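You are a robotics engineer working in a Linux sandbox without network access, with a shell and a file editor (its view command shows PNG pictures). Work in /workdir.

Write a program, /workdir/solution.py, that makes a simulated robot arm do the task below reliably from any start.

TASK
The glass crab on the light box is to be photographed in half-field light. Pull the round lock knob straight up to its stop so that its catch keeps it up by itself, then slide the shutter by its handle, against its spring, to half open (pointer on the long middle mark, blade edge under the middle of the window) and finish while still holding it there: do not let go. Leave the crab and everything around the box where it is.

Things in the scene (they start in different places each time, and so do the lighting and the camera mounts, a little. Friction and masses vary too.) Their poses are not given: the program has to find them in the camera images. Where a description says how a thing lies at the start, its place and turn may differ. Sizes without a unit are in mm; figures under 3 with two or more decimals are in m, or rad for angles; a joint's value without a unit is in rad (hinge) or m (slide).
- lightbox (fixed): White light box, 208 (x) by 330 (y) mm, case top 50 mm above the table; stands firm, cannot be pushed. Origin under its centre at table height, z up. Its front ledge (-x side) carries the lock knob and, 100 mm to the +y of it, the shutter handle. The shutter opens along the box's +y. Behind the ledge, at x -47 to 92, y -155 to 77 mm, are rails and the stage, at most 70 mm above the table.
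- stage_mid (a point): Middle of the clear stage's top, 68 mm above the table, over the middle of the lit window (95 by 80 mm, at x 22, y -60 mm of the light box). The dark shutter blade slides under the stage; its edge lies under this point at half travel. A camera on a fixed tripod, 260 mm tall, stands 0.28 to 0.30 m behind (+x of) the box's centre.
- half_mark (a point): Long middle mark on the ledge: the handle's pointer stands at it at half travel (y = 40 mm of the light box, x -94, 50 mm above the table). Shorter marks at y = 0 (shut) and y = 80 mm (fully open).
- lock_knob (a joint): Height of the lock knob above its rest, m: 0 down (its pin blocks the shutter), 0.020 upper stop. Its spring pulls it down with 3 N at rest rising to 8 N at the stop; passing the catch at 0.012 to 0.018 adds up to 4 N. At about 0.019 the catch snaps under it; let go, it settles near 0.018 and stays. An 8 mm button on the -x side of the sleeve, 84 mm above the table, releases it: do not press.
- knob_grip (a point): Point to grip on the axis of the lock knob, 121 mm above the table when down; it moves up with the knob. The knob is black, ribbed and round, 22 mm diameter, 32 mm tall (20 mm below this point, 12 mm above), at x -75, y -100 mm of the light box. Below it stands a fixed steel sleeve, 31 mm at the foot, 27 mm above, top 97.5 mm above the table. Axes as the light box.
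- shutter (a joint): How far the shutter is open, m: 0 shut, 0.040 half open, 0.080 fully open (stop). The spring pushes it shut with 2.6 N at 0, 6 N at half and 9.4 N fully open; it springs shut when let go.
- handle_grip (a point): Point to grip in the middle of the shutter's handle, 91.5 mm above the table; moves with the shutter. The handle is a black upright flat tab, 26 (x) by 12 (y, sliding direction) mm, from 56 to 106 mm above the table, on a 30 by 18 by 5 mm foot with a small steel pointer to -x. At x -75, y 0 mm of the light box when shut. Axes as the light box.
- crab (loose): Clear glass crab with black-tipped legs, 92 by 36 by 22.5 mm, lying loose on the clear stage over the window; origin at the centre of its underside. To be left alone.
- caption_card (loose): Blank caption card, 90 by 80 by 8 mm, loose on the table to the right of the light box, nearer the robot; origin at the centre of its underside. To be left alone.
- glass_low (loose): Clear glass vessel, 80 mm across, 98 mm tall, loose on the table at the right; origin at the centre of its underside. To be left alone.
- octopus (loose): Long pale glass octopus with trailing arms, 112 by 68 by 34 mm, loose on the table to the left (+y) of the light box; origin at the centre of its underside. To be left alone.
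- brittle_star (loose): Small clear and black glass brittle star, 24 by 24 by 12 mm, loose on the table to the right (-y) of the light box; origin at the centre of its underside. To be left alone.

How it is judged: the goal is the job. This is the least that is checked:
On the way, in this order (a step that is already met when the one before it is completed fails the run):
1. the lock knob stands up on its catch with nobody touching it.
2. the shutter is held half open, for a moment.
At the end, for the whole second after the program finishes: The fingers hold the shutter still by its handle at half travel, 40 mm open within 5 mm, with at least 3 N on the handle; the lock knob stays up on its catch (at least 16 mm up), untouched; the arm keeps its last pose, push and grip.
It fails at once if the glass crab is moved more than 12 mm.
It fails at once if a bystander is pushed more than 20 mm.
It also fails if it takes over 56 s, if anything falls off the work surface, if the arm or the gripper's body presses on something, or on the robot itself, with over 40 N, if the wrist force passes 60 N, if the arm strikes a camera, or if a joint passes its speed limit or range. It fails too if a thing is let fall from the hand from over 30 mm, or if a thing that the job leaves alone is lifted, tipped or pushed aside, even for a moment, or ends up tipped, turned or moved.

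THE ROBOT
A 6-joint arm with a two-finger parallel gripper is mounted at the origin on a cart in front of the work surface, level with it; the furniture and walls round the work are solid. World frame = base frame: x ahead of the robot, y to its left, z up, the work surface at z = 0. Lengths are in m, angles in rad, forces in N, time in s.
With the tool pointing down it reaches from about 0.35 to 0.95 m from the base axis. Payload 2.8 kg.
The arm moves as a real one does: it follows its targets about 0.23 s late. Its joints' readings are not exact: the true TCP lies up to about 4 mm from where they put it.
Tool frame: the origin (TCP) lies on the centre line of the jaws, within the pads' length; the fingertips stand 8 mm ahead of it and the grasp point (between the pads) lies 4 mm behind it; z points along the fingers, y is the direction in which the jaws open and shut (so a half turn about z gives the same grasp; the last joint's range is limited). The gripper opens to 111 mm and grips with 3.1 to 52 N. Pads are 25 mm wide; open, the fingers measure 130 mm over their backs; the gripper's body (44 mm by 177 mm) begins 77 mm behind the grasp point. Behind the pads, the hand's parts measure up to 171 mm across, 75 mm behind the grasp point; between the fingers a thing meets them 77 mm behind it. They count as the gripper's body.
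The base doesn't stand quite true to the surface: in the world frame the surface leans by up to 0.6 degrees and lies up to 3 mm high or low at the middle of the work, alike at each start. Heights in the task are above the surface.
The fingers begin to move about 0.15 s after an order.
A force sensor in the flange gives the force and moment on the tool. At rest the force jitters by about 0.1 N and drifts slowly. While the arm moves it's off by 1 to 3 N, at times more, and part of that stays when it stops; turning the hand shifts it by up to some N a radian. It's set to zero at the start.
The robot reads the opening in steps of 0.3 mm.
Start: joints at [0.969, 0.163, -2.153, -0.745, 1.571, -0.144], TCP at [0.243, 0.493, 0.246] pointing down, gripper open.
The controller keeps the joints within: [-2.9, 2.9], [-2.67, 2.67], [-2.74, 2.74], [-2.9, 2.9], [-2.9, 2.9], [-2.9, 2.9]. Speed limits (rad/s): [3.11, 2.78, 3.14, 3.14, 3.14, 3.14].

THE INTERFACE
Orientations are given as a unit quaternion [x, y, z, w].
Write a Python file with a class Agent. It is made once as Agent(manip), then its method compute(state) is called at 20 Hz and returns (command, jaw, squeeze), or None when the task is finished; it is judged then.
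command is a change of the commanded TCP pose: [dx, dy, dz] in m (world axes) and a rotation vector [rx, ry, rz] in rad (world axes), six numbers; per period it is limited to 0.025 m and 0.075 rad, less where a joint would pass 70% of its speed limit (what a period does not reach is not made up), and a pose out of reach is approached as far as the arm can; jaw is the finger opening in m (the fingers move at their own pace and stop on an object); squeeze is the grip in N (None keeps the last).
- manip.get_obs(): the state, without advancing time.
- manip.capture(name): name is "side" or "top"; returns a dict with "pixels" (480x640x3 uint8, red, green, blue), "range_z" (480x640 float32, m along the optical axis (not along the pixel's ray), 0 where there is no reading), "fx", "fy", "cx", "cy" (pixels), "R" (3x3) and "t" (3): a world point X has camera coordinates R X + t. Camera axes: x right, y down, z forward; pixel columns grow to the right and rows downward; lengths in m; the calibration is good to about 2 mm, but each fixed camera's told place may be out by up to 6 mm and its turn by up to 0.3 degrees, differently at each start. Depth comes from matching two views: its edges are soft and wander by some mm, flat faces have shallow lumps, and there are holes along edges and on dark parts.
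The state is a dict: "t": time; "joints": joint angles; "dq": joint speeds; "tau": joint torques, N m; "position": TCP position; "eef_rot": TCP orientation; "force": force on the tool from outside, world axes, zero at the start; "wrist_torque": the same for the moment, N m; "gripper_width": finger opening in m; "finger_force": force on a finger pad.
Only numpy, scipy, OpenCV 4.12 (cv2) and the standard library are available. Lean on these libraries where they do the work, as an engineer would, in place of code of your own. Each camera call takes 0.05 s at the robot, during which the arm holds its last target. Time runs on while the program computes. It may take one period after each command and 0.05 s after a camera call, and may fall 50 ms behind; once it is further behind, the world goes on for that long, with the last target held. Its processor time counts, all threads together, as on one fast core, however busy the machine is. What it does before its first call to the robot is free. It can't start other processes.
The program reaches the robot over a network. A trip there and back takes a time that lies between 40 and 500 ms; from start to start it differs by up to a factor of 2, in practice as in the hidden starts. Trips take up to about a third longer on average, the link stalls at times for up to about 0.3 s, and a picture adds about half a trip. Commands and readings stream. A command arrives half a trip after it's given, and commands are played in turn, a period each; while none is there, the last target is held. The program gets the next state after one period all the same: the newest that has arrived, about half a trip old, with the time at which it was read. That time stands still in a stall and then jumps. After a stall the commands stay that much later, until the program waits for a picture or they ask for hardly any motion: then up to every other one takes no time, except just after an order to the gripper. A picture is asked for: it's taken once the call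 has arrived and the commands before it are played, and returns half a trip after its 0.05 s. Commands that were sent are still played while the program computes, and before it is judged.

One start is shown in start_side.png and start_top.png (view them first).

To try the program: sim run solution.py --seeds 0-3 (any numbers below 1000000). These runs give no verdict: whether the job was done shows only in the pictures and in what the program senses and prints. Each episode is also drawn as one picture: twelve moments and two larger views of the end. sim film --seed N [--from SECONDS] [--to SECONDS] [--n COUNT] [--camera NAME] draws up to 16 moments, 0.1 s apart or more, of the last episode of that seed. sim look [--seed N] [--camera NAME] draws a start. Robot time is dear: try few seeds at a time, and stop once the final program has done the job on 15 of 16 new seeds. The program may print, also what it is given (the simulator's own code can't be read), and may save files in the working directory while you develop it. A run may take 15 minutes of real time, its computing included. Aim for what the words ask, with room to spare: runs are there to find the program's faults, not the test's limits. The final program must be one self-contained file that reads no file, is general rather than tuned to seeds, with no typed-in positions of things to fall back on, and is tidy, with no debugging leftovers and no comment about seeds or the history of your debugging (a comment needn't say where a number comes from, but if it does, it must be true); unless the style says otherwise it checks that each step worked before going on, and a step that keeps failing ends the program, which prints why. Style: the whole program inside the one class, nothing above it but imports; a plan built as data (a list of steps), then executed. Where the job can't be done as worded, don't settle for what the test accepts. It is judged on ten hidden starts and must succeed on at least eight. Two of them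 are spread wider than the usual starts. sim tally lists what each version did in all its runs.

View /workdir/start_side.png

View /workdir/start_top.png

```bash
cd /workdir; ls -la; sim --help; sim run --help; sim look --help; sim film --help; nproc; python3 -V
```

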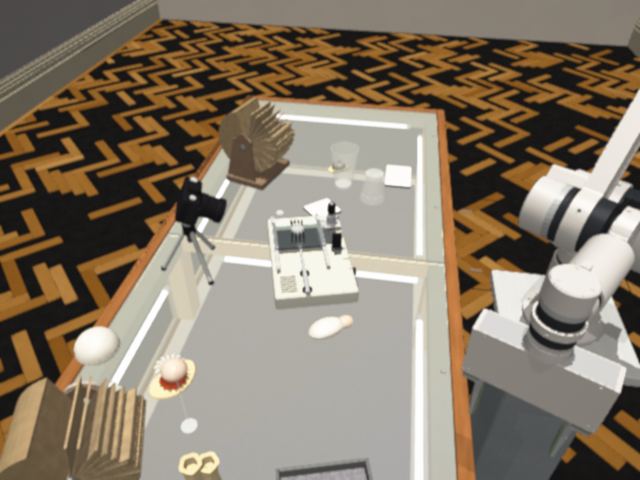

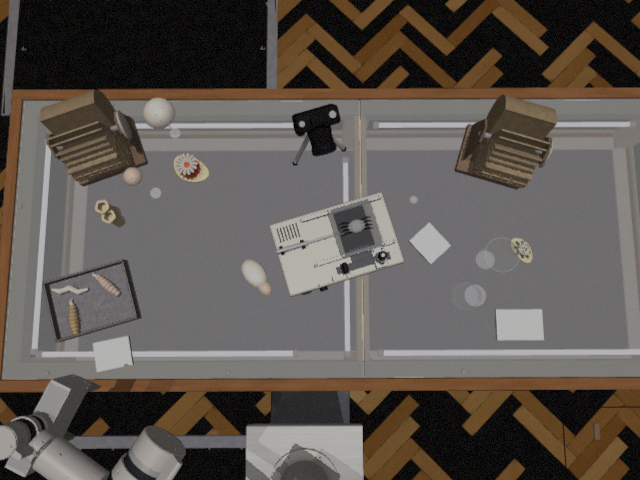

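```text
total 904
drwxr-xr-x  3 agent agent   4096 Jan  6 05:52 .
drwxr-xr-x 23 root  root    4096 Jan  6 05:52 ..
drwxr-xr-x  2 agent agent   4096 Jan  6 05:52 pics
-rw-r--r--  1 agent agent 407245 Jan  1  1970 start_side.png
-rw-r--r--  1 agent agent 503417 Jan  1  1970 start_top.png
usage: sim [-h] {run,look,film,tally} ...

positional arguments:
  {run,look,film,tally}

options:
  -h, --help            show this help message and exit
usage: sim run [-h] [--seeds SEEDS] [--film] program

positional arguments:
  program

options:
  -h, --help     show this help message and exit
  --seeds SEEDS
  --film
usage: sim look [-h] [--seed SEED] [--camera CAMERA]

options:
  -h, --help       show this help message and exit
  --seed SEED
  --camera CAMERA
usage: sim film [-h] [--seed SEED] [--from START] [--to STOP] [--n N]
                [--camera CAMERA]

options:
  -h, --help       show this help message and exit
  --seed SEED
  --from START
  --to STOP
  --n N
  --camera CAMERA
4
Python 3.13.15
```

```bash
cd /workdir; mkdir -p data; cat > cap.py <<'E'
import numpy as np, pickle, time, os
class Agent:
    def __init__(s, m):
        s.m=m
    def compute(s, st):
        out={'st':st}
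        print(st)
        for n in ['top','side','top','side']:
            out.setdefault(n,[]).append(s.m.capture(n)); print(n, s.m.get_obs()['t'])
        k=len(os.listdir('data'))
        pickle.dump(out,open(f'data/c{k}_{os.getpid()}.pkl','wb'))
        print(k, os.getpid())
        return None
E
time sim run cap.py --seeds 0-5; ls data pics; sim tally
```

```text
seed 0: ran (2.72 s)
  peaks (forces smoothed over 0.04 s; joint_speed as a share of its limit): {'wrist_N': 0.02, 'joint_speed': 0.0}
  printed:
    {'t': 0.0, 'joints': array([ 0.96858756,  0.16307425, -2.15379765, -0.7444865 ,  1.57080056,
           -0.14444165]), 'dq': array([ 0.00055532, -0.00051801, -0.00093396, -0.00113012, -0.00125754,
            0.00046463]), 'tau': array([-1.25945845e-01, -2.29137185e+01,  2.22886030e+01, -4.36980234e+00,
           -3.26033094e-03,  3.00057783e-03]), 'position': array([0.24285001, 0.49300628, 0.24585367]), 'eef_rot': array([ 8.49101087e-01,  5.28229791e-01, -7.28877105e-04,  3.16280813e-04]), 'force': array([0., 0., 0.]), 'wrist_torque': array([-8.79528356e-05, -1.23752450e-03,  7.48591438e-04]), 'finger_force': 0.0, 'gripper_width': 0.11088}
    top 0.2333
    side 0.6167
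    top 0.9583
    side 1.3
    0 867
seed 1: ran (3.06 s)
  peaks (forces smoothed over 0.04 s; joint_speed as a share of its limit): {'wrist_N': 0.02, 'joint_speed': 0.0}
  printed:
    {'t': 0.0, 'joints': array([ 0.968607  ,  0.16309208, -2.15382477, -0.74450585,  1.57080605,
           -0.14439022]), 'dq': array([-0.00035241,  0.00012189, -0.00074036, -0.00063844,  0.00126841,
            0.00160998]), 'tau': array([-1.24313608e-01, -2.29235886e+01,  2.22923283e+01, -4.36868454e+00,
            5.05718481e-03,  6.99911172e-03]), 'position': array([0.24283424, 0.49300419, 0.2458353 ]), 'eef_rot': array([ 8.49109529e-01,  5.28216203e-01, -7.41687097e-04,  3.18913722e-04]), 'force': array([0., 0., 0.]), 'wrist_torque': array([0.01434361, 0.00956186, 0.00540483]), 'finger_force': 0.0, 'gripper_width': 0.11088}
    top 0.2917
    side 0.75
    top 1.1667
    side 1.6417
    1 869
seed 2: ran (2.71 s)
  peaks (forces smoothed over 0.04 s; joint_speed as a share of its limit): {'wrist_N': 0.02, 'joint_speed': 0.0}
  printed:
    {'t': 0.0, 'joints': array([ 0.96863318,  0.16309274, -2.15381226, -0.74448831,  1.5707849 ,
           -0.14437462]), 'dq': array([-0.00051611, -0.00069767,  0.00121531, -0.0001102 ,  0.00063236,
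           -0.00050058]), 'tau': array([-1.25918806e-01, -2.29302234e+01,  2.22883088e+01, -4.36995240e+00,
           -2.57735132e-03, -5.43207584e-03]), 'position': array([0.24282627, 0.49300936, 0.24583705]), 'eef_rot': array([ 8.49106730e-01,  5.28220698e-01, -7.40055296e-04,  3.29763794e-04]), 'force': array([0., 0., 0.]), 'wrist_torque': array([-0.00022019,  0.00208381,  0.00157139]), 'finger_force': 0.0, 'gripper_width': 0.11088}
    top 0.2833
    side 0.6167
    top 0.9667
    side 1.3
    3 871
seed 3: ran (2.96 s)
  peaks (forces smoothed over 0.04 s; joint_speed as a share of its limit): {'wrist_N': 0.02, 'joint_speed': 0.0}
  printed:
    {'t': 0.0, 'joints': array([ 0.96861432,  0.16308924, -2.15383168, -0.74449052,  1.57083223,
           -0.14440046]), 'dq': array([-0.00073228,  0.00054635,  0.00052423,  0.0001511 , -0.00042234,
           -0.00019232]), 'tau': array([-1.32218576e-01, -2.29413706e+01,  2.22866131e+01, -4.36150795e+00,
            9.74515102e-04, -1.08959161e-03]), 'position': array([0.24282213, 0.49300394, 0.24583019]), 'eef_rot': array([ 8.49104890e-01,  5.28223645e-01, -7.55824025e-04,  3.10810441e-04]), 'force': array([0., 0., 0.]), 'wrist_torque': array([-0.01129193,  0.00176863,  0.00860812]), 'finger_force': 0.0, 'gripper_width': 0.11088}
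    top 0.2833
    side 0.7333
    top 1.1417
    side 1.5417
    2 874
seed 4: ran (2.41 s)
  peaks (forces smoothed over 0.04 s; joint_speed as a share of its limit): {'wrist_N': 0.02, 'joint_speed': 0.0}
  printed:
    {'t': 0.0, 'joints': array([ 0.96861159,  0.16309289, -2.15381775, -0.74447493,  1.57081011,
           -0.14440179]), 'dq': array([-2.44548714e-04,  2.01326650e-04,  7.20410607e-06, -1.16973726e-03,
           -7.68877456e-04,  7.76875180e-04]), 'tau': array([-1.27231471e-01, -2.29360635e+01,  2.22865794e+01, -4.36696751e+00,
           -9.30875811e-03, -4.12908242e-03]), 'position': array([0.24282912, 0.49300274, 0.24583142]), 'eef_rot': array([ 8.49105254e-01,  5.28223054e-01, -7.53829740e-04,  3.22005104e-04]), 'force': array([0., 0., 0.]), 'wrist_torque': array([ 0.0020031 , -0.00374646,  0.01753162]), 'finger_force': 0.0, 'gripper_width': 0.11088}
    top 0.225
    side 0.4667
    top 0.75
    side 1.025
    4 905
seed 5: ran (2.8 s)
  peaks (forces smoothed over 0.04 s; joint_speed as a share of its limit): {'wrist_N': 0.02, 'joint_speed': 0.0}
  printed:
    {'t': 0.0, 'joints': array([ 0.96861578,  0.16307227, -2.15382281, -0.74452018,  1.5708138 ,
           -0.14442622]), 'dq': array([ 0.0002556 ,  0.00127584, -0.00025939, -0.0017554 ,  0.00024154,
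            0.00044399]), 'tau': array([-1.26486951e-01, -2.29498588e+01,  2.22790404e+01, -4.36349829e+00,
           -1.13289411e-02,  3.49405410e-03]), 'position': array([0.2428314 , 0.49301154, 0.24585013]), 'eef_rot': array([ 8.49097714e-01,  5.28235221e-01, -7.26713058e-04,  3.08126911e-04]), 'force': array([0., 0., 0.]), 'wrist_torque': array([-0.01687226, -0.00593416, -0.00143944]), 'finger_force': 0.0, 'gripper_width': 0.11088}
    top 0.4333
    side 0.7417
    top 1.0667
    side 1.375
    5 908
6 run
data:
c0_867.pkl
c1_869.pkl
c2_874.pkl
c3_871.pkl
c4_905.pkl
c5_908.pkl

pics:
version 1, cap.py: 6 runs, on seeds 0-5; peak wrist force 0 N, highest fall 0 mm, largest shift of a thing to be left alone 0 mm
The program as it stands hasn't run.

real	0m38.977s
user	0m0.058s
sys	0m0.008s
```

```bash
cd /workdir; cat > v.py <<'E'
import pickle,glob,numpy as np,cv2
np.set_printoptions(precision=4,suppress=True)
fs=sorted(glob.glob('data/c*.pkl'),key=lambda f:int(f.split('_')[1][:-4]))
rows=[]
for f in fs:
    d=pickle.load(open(f,'rb'))
    row=[]
    for n in ['top','side']:
        c=d[n][0]; R=np.array(c['R']);t=np.array(c['t'])
        print(n,c['fx'],c['fy'],c['cx'],c['cy'],-R.T@t,R[2], np.abs(d[n][0]['range_z']-d[n][1]['range_z']).mean())
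        v,u=np.mgrid[:480,:640];z=c['range_z']
        P=(np.stack([(u-c['cx'])/c['fx']*z,(v-c['cy'])/c['fy']*z,z],-1)-t)@R
        h=cv2.applyColorMap(np.clip((P[...,2]+.02)/.17*255,0,255).astype(np.uint8),cv2.COLORMAP_TURBO);h[z==0]=0
        row+=[c['pixels'][...,::-1],h]
    rows.append(row)
cv2.imwrite('a.png',np.vstack([np.hstack(rows[0][:2]),np.hstack(rows[0][2:])]))
cv2.imwrite('b.png',np.vstack([np.hstack([r[0] for r in rows[:3]]),np.hstack([r[0] for r in rows[3:]])]))
def cr(im,x,y,w=200,h=160): return cv2.resize(im[y:y+h,x:x+w],None,fx=4,fy=4,interpolation=cv2.INTER_NEAREST)
r=rows[0]
cv2.imwrite('c.png',np.vstack([np.hstack([cr(r[0],230,170),cr(r[1],230,170)]),np.hstack([cr(r[2],220,170),cr(r[3],220,170)])]))
E
python3 v.py
```

View /workdir/a.png

View /workdir/b.png

View /workdir/c.png

```text
top 494.40695751902274 494.40695751902274 319.2989772233877 244.17840932149076 [ 0.4976 -0.0385  1.4034] [ 0.1099  0.0019 -0.9939] 0.16437502
side 507.8624018951099 507.8624018951099 318.43642541656703 245.98132519359052 [0.4475 0.952  0.934 ] [ 0.1314 -0.765  -0.6305] 0.11059191
top 494.40695751902274 494.40695751902274 319.2989772233877 244.17840932149076 [ 0.4973 -0.0492  1.3989] [ 0.0854 -0.0031 -0.9963] 0.15520586
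side 507.8624018951099 507.8624018951099 318.43642541656703 245.98132519359052 [0.4652 0.9569 0.9571] [ 0.1137 -0.7585 -0.6416] 0.11266397
top 494.40695751902274 494.40695751902274 319.2989772233877 244.17840932149076 [ 0.4838 -0.0568  1.4278] [ 0.1065  0.0063 -0.9943] 0.15635252
side 507.8624018951099 507.8624018951099 318.43642541656703 245.98132519359052 [0.4703 0.9519 0.9522] [ 0.1348 -0.7524 -0.6448] 0.101041794
top 494.40695751902274 494.40695751902274 319.2989772233877 244.17840932149076 [ 0.499  -0.0572  1.4226] [ 0.0929  0.0061 -0.9957] 0.15624483
side 507.8624018951099 507.8624018951099 318.43642541656703 245.98132519359052 [0.4472 0.9494 0.949 ] [ 0.1415 -0.749  -0.6473] 0.113311194
top 494.40695751902274 494.40695751902274 319.2989772233877 244.17840932149076 [ 0.4995 -0.0509  1.3955] [ 0.1118 -0.0053 -0.9937] 0.16437437
side 507.8624018951099 507.8624018951099 318.43642541656703 245.98132519359052 [0.4543 0.9582 0.9577] [ 0.1395 -0.7623 -0.632 ] 0.09400241
top 494.40695751902274 494.40695751902274 319.2989772233877 244.17840932149076 [ 0.4741 -0.0509  1.4256] [ 0.1177 -0.0006 -0.9931] 0.16927937
side 507.8624018951099 507.8624018951099 318.43642541656703 245.98132519359052 [0.4761 0.9467 0.9429] [ 0.1141 -0.7509 -0.6505] 0.11296258
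```

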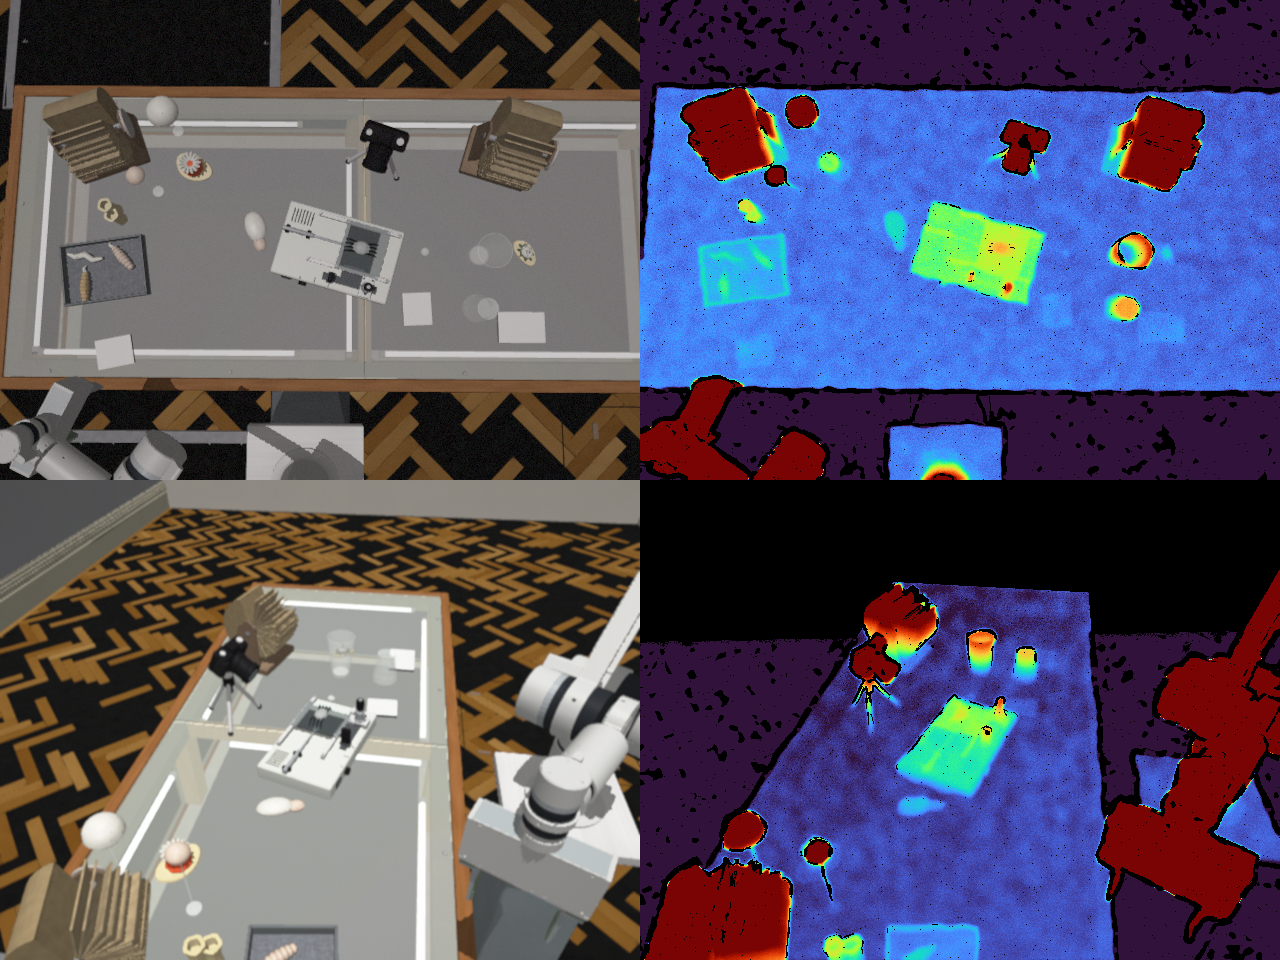

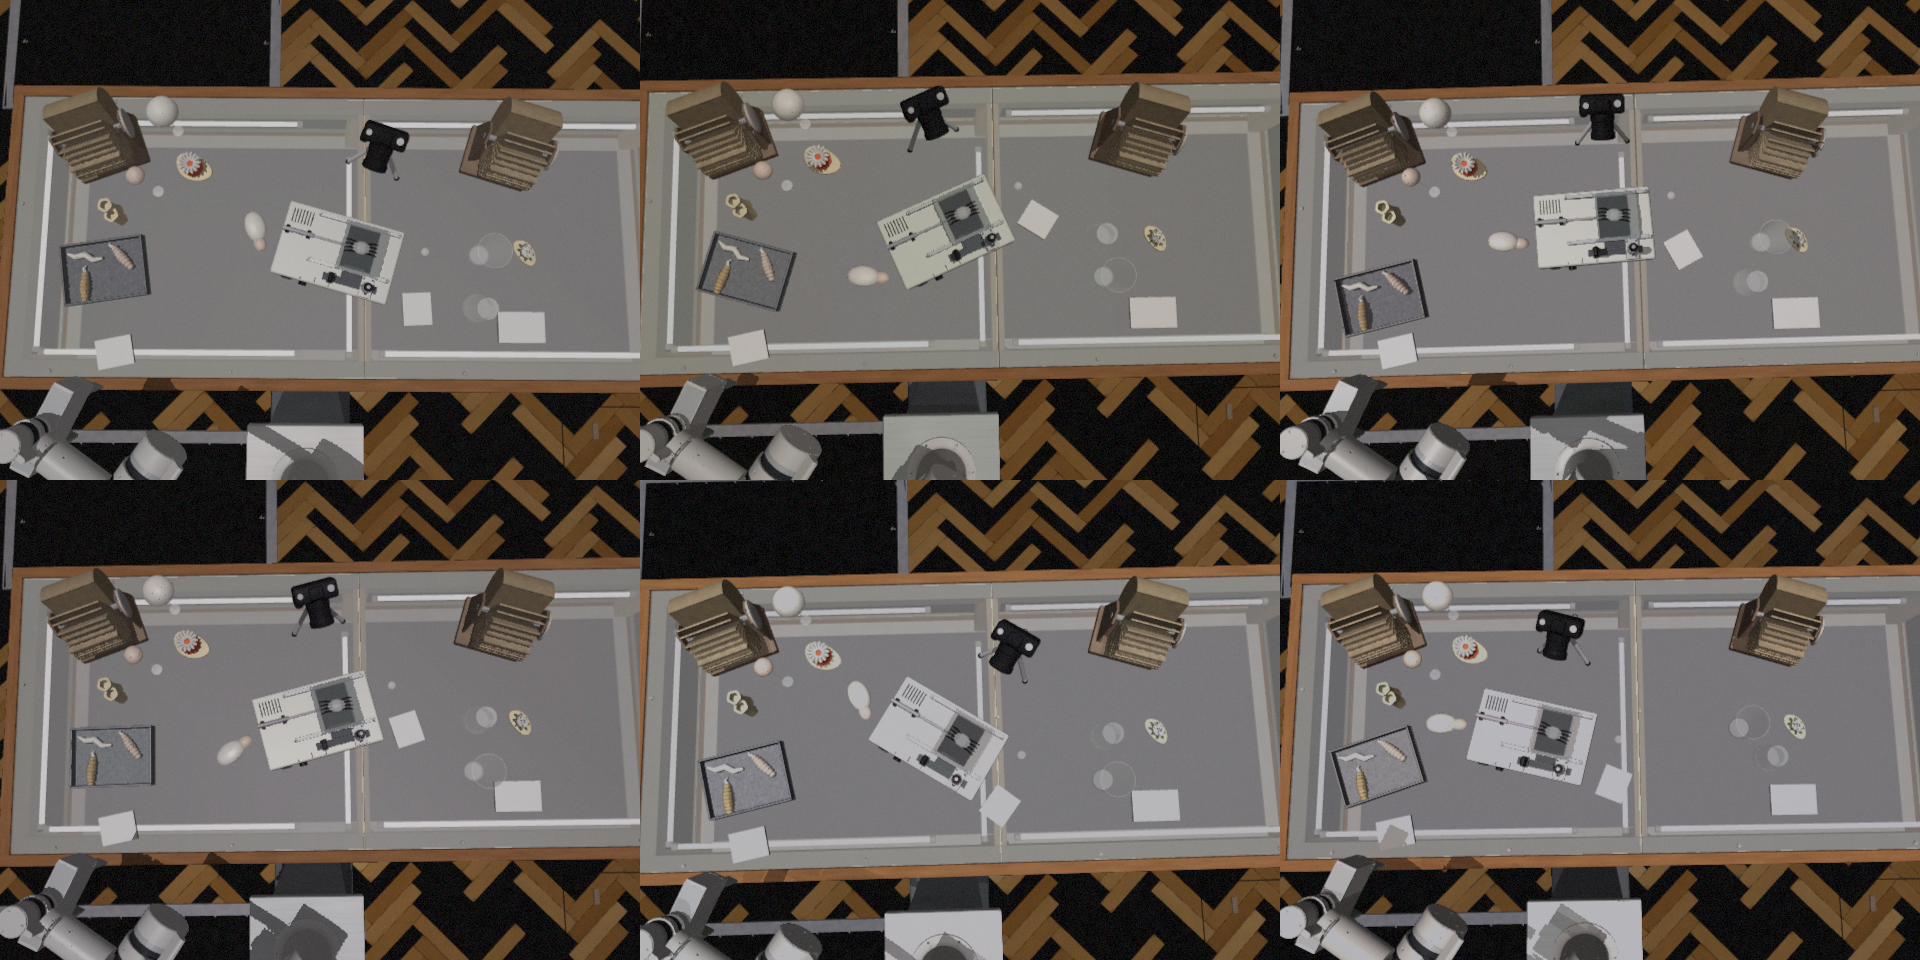

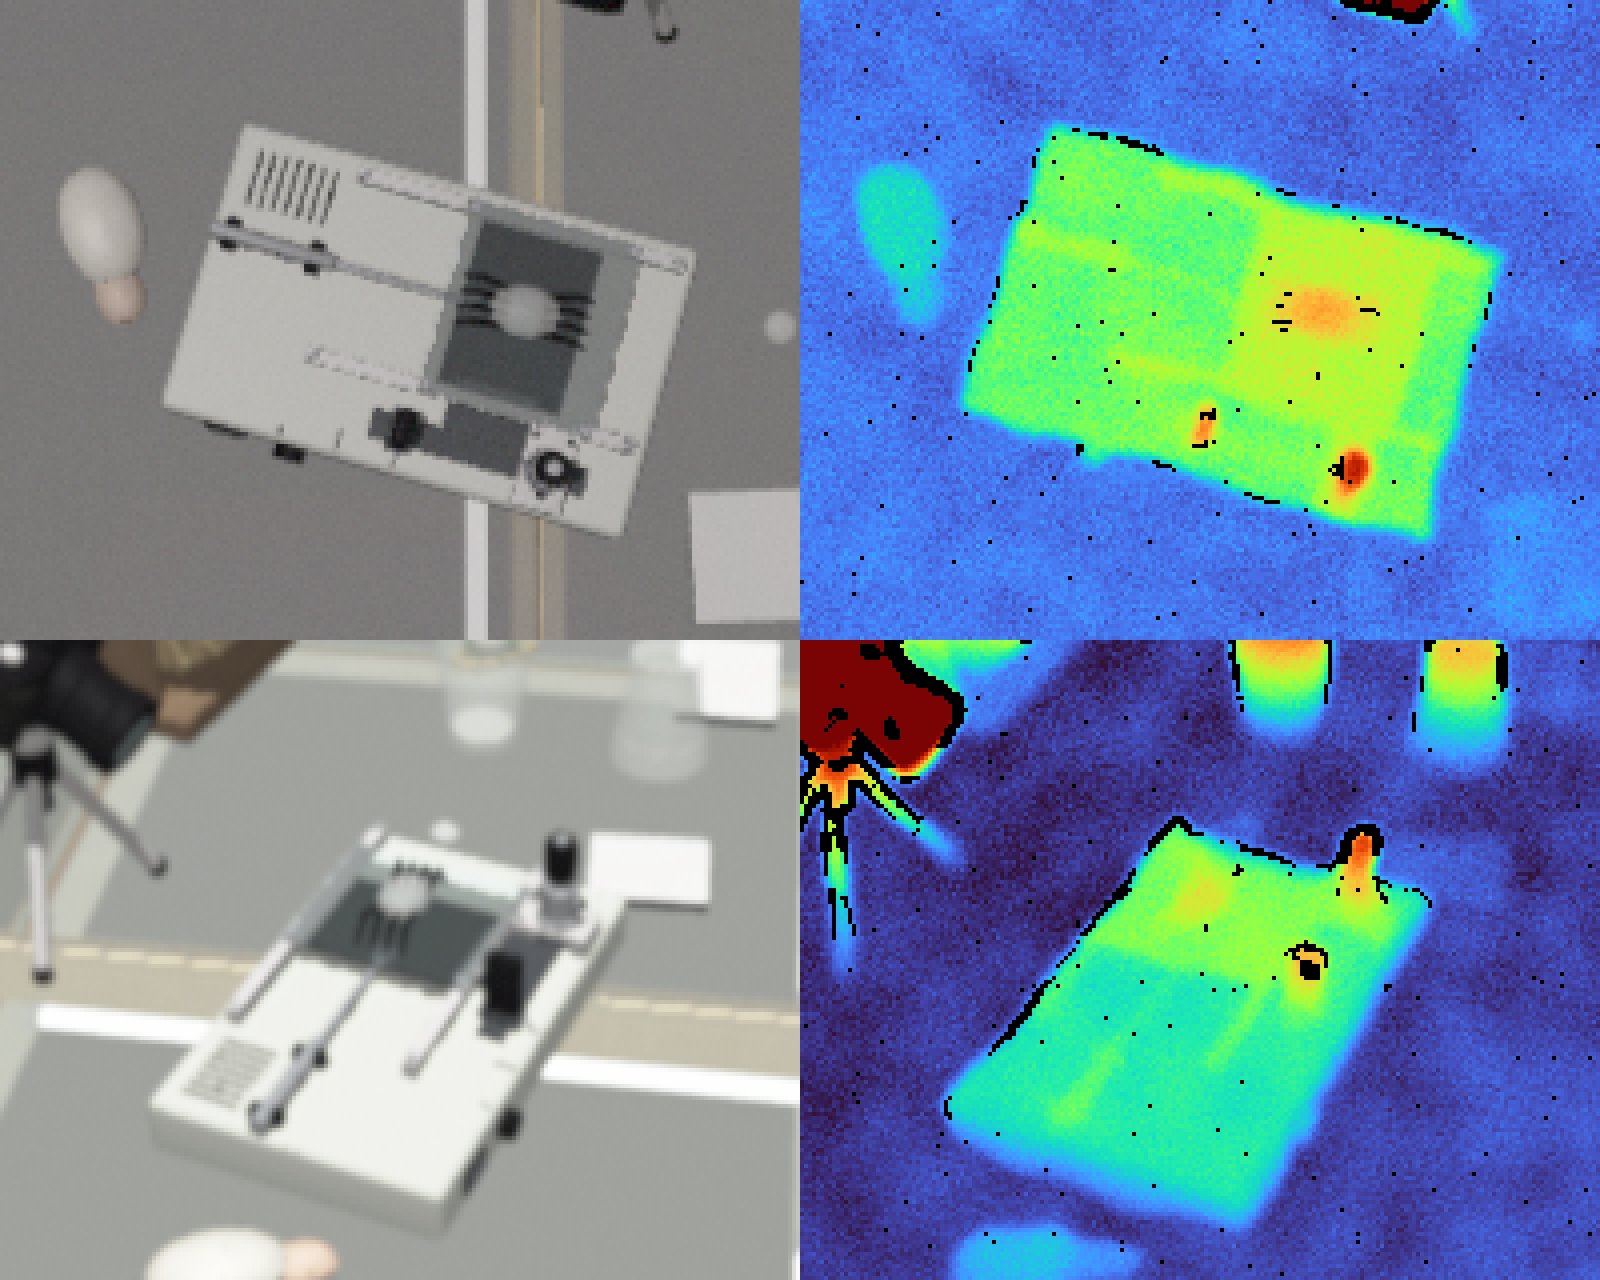

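```bash
cd /workdir; cat > solution.py <<'E'
import cv2
import numpy as np
from scipy import ndimage, optimize
from scipy.spatial.transform import Rotation


class Agent:
    class StepFailed(Exception):
        """A step's own check did not pass."""

    DT = 0.05
    BOX_SIZE = np.array([0.208, 0.330])
    BOX_TOP = 0.050
    KNOB = np.array([-0.075, -0.100, 0.121])
    HANDLE = np.array([-0.075, 0.0, 0.0915])
    STAGE = np.array([0.022, -0.060, 0.068])

    def __init__(self, manip):
        self.manip = manip

    @staticmethod
    def turn(yaw):
        return Rotation.from_euler("z", yaw).as_matrix()

    @staticmethod
    def project(shot, points):
        cam = points @ np.transpose(shot["R"]) + shot["t"]
        return (shot["fy"] * cam[..., 1] / cam[..., 2] + shot["cy"],
                shot["fx"] * cam[..., 0] / cam[..., 2] + shot["cx"])

    @staticmethod
    def cloud(shot):
        depth = shot["range_z"]
        row, col = np.indices(depth.shape)
        cam = np.dstack([(col - shot["cx"]) / shot["fx"] * depth,
                         (row - shot["cy"]) / shot["fy"] * depth, depth])
        return ((cam - shot["t"]) @ np.asarray(shot["R"]))[depth > 0]

    def rough_box_pose(self, shot):
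        """Match a height model of the box to the depth picture: (x, y, table height, yaw)."""
        points = self.cloud(shot)
        corner, cell, shape = np.array([0.20, -0.60]), 0.005, (160, 240)
        index = np.floor((points[:, :2] - corner) / cell).astype(int)
        keep = np.all((index >= 0) & (index < shape), axis=1) & (points[:, 2] > -0.03)
        points, index = points[keep], index[keep]
        basis = np.c_[points[:, :2], np.ones(len(points))]
        plane = np.array([0.0, 0.0, np.median(points[:, 2])])
        for band in (0.015, 0.008, 0.005):
            flat = np.abs(points[:, 2] - basis @ plane) < band
            plane = np.linalg.lstsq(basis[flat][::10], points[flat, 2][::10], rcond=None)[0]
        flat_index = np.ravel_multi_index(index.T, shape)
        height = np.clip(points[:, 2] - basis @ plane, 0.0, 0.08)
        count = np.bincount(flat_index, minlength=np.prod(shape))
        heights = np.bincount(flat_index, height, np.prod(shape)) / np.maximum(count, 1)
        heights = heights.reshape(shape).astype(np.float32)

        half = 44
        grid = np.moveaxis(np.mgrid[-half:half + 1, -half:half + 1], 0, -1) * cell
        padded = np.pad(heights, half)
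        best = (np.inf,)
        for yaw in np.radians(np.arange(-90, 91, 3)):
            local = grid @ self.turn(yaw)[:2, :2]
            outside = np.max(np.abs(local) - self.BOX_SIZE / 2, axis=-1)
            model = np.where(outside < 0, self.BOX_TOP, 0.0)
            model[np.all(np.abs(local - self.STAGE[:2]) < 0.065, axis=-1)] = self.STAGE[2]
            mask = (outside < 0.02).astype(np.float32)
            cost = cv2.matchTemplate(padded, model.astype(np.float32), cv2.TM_SQDIFF, mask=mask)
            low, _, (col, row), _ = cv2.minMaxLoc(cost)
            best = min(best, (low / mask.sum(), row, col, yaw))
        misfit, row, col, yaw = best
        print('misfit', np.sqrt(misfit), plane)
        xy = corner + (np.array([row, col]) + 0.5) * cell
        return np.r_[xy, plane @ np.r_[xy, 1.0]], yaw

    def fit_box_outline(self, shot, origin, yaw):
        """Refine the pose on the bright rim of the case top in the colour picture."""
        grey = cv2.GaussianBlur(shot["pixels"].mean(axis=2), (0, 0), 0.6)
        along = np.linspace(-0.9, 0.9, 30)
        normals = np.repeat([[1.0, 0], [-1, 0], [0, 1], [0, -1]], len(along), axis=0)
        rim = (normals + np.abs(normals[:, ::-1]) * np.tile(along, 4)[:, None]) * self.BOX_SIZE / 2
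        for reach in (0.012, 0.005):
            offsets = np.arange(-reach, reach, 0.0005)
            local = rim[:, None] + offsets[:, None] * normals[:, None]
            local = np.dstack([local, np.full(local.shape[:2], self.BOX_TOP)])
            profiles = ndimage.map_coordinates(
                grey, self.project(shot, origin + local @ self.turn(yaw).T), order=1)
            edge = offsets[ndimage.gaussian_filter1d(profiles, 3, axis=1, order=1).argmin(axis=1)]
            lever = rim[:, 0] * normals[:, 1] - rim[:, 1] * normals[:, 0]
            design = np.c_[normals, lever, np.ones(len(rim))]
            fit = optimize.least_squares(lambda p: design @ p - edge, np.zeros(4),
                                         loss="soft_l1", f_scale=0.0007)
            origin = origin + self.turn(yaw) @ np.r_[fit.x[:2], 0.0]
            yaw += fit.x[2]
            print(fit.x, np.mean(np.abs(fit.fun) < 0.002))
        return origin, yaw
E
cat > t.py <<'E'
import pickle,glob,numpy as np,cv2,time
from solution import Agent
np.set_printoptions(precision=4,suppress=True)
fs=sorted(glob.glob('data/c*.pkl'),key=lambda f:int(f.split('_')[1][:-4]))
a=Agent(None);ims=[]
for f in fs:
    d=pickle.load(open(f,'rb'))
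    for c in d['top']:
        t=time.process_time();o,y=a.rough_box_pose(c);o2,y2=a.fit_box_outline(c,o,y);print('=>',o,np.degrees(y),o2,np.degrees(y2),time.process_time()-t)
    row=[]
    for c in (d['top'][0],d['side'][0]):
        L=np.array([[sx*.104,sy*.165,.05] for sx in(-1,1) for sy in (-1,1)]+[[-.075,-.1,.133],[-.075,0,.106],[-.094,.04,.05]])
        r,cc=a.project(c,o2+L@a.turn(y2).T)
        im=cv2.resize(c['pixels'][...,::-1],None,fx=3,fy=3,interpolation=cv2.INTER_CUBIC)
        for v,u in zip(r,cc): cv2.circle(im,(int(u*3+1.5),int(v*3+1.5)),2,(0,0,255),-1)
        v,u=int(r[:4].mean()*3),int(cc[:4].mean()*3)
        row.append(im[v-220:v+220,u-250:u+250])
    ims.append(np.hstack(row))
cv2.imwrite('a.png',np.vstack([np.hstack(ims[i:i+2]) for i in (0,2,4)]))
E
python3 t.py
```

View /workdir/a.png

```text
misfit 0.009550712 [-0.0058  0.0037  0.008 ]
[-0.0015  0.0026 -0.0148 -0.0025] 0.9583333333333334
[ 0.      0.0001  0.0003 -0.0022] 0.9833333333333333
=> [ 0.6275 -0.0875  0.004 ] -14.999999999999998 [ 0.6268 -0.0845  0.004 ] -15.833969015864227 0.664531451
misfit 0.009904034 [-0.0055  0.0035  0.0078]
[-0.0016  0.0026 -0.0148 -0.0025] 0.9583333333333334
[ 0.      0.      0.0003 -0.0021] 0.9833333333333333
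=> [ 0.6275 -0.0875  0.0041] -14.999999999999998 [ 0.6267 -0.0845  0.0041] -15.828453067794424 0.729976486
misfit 0.010109407 [-0.0066  0.0076  0.0043]
[-0.0002  0.0022 -0.0067 -0.0028] 0.9333333333333333
[-0.      0.     -0.0001 -0.0024] 0.9833333333333333
=> [ 0.6525 -0.0175 -0.0002] 24.000000000000004 [ 0.6513 -0.0155 -0.0002] 23.611122391046244 0.6817717729999999
misfit 0.0097779315 [-0.0064  0.0073  0.0043]
[-0.0003  0.0022 -0.0066 -0.0028] 0.9416666666666667
[-0.      0.      0.0002 -0.0024] 0.9833333333333333
=> [ 0.6525 -0.0175  0.    ] 24.000000000000004 [ 0.6513 -0.0156  0.    ] 23.630790558464664 0.7130529280000002
misfit 0.010285312 [-0.0033  0.0058  0.0074]
[-0.0012  0.0005  0.0055 -0.0026] 0.9416666666666667
[-0.0001  0.0001 -0.0006 -0.0022] 1.0
=> [ 0.6825 -0.0325  0.005 ] 3.0000000000000004 [ 0.6812 -0.032   0.005 ] 3.2804287685393057 0.666852681
misfit 0.010289926 [-0.003   0.0059  0.0072]
[-0.0011  0.0005  0.0055 -0.0026] 0.95
[-0.0001  0.0001 -0.0004 -0.0022] 1.0
=> [ 0.6825 -0.0325  0.0049] 3.0000000000000004 [ 0.6812 -0.032   0.0049] 3.2892062038187024 0.7063280360000004
misfit 0.010078238 [-0.007   0.0006  0.0027]
[-0.0009  0.0005 -0.0091 -0.0022] 0.9666666666666667
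[-0.0001 -0.     -0.0003 -0.002 ] 0.9833333333333333
=> [ 0.6425 -0.0425 -0.0018] 14.999999999999998 [ 0.6414 -0.0423 -0.0018] 14.459845981475704 0.7168276860000002
misfit 0.010123157 [-0.0078  0.0007  0.003 ]
[-0.0009  0.0005 -0.009  -0.0022] 0.9666666666666667
[-0.0001  0.     -0.0001 -0.002 ] 0.9916666666666667
=> [ 0.6425 -0.0425 -0.002 ] 14.999999999999998 [ 0.6414 -0.0423 -0.002 ] 14.476729911679975 0.6871674389999995
misfit 0.009524262 [-0.008   0.0041 -0.0009]
[ 0.001  -0.0014  0.0108 -0.0015] 0.95
[-0.      0.0001 -0.0004 -0.0015] 0.9833333333333333
=> [ 0.6175  0.0025 -0.0058] -33.0 [ 0.6176  0.0009 -0.0058] -32.40335979673742 0.7021857300000001
misfit 0.0096250195 [-0.0084  0.0041 -0.0006]
[ 0.001  -0.0014  0.0107 -0.0015] 0.9666666666666667
[ 0.      0.0001 -0.0003 -0.0015] 0.975
=> [ 0.6175  0.0025 -0.0057] -33.0 [ 0.6176  0.0008 -0.0057] -32.404176307297064 0.6468871410000006
misfit 0.010828597 [-0.0057  0.0046 -0.0026]
[ 0.0004  0.0018  0.0179 -0.0012] 0.9916666666666667
[-0.     -0.     -0.0004 -0.0012] 0.9833333333333333
=> [ 0.6075  0.1375 -0.0054] -14.999999999999998 [ 0.6084  0.1391 -0.0054] -14.001841564796951 0.5669335990000004
misfit 0.0110343825 [-0.0057  0.0046 -0.0026]
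[ 0.0017 -0.0031  0.0178 -0.0012] 0.9833333333333333
[ 0.0001 -0.     -0.0003 -0.0012] 0.9833333333333333
=> [ 0.6075  0.1425 -0.0054] -14.999999999999998 [ 0.6084  0.1391 -0.0054] -13.999028540012736 0.6842624750000006
```

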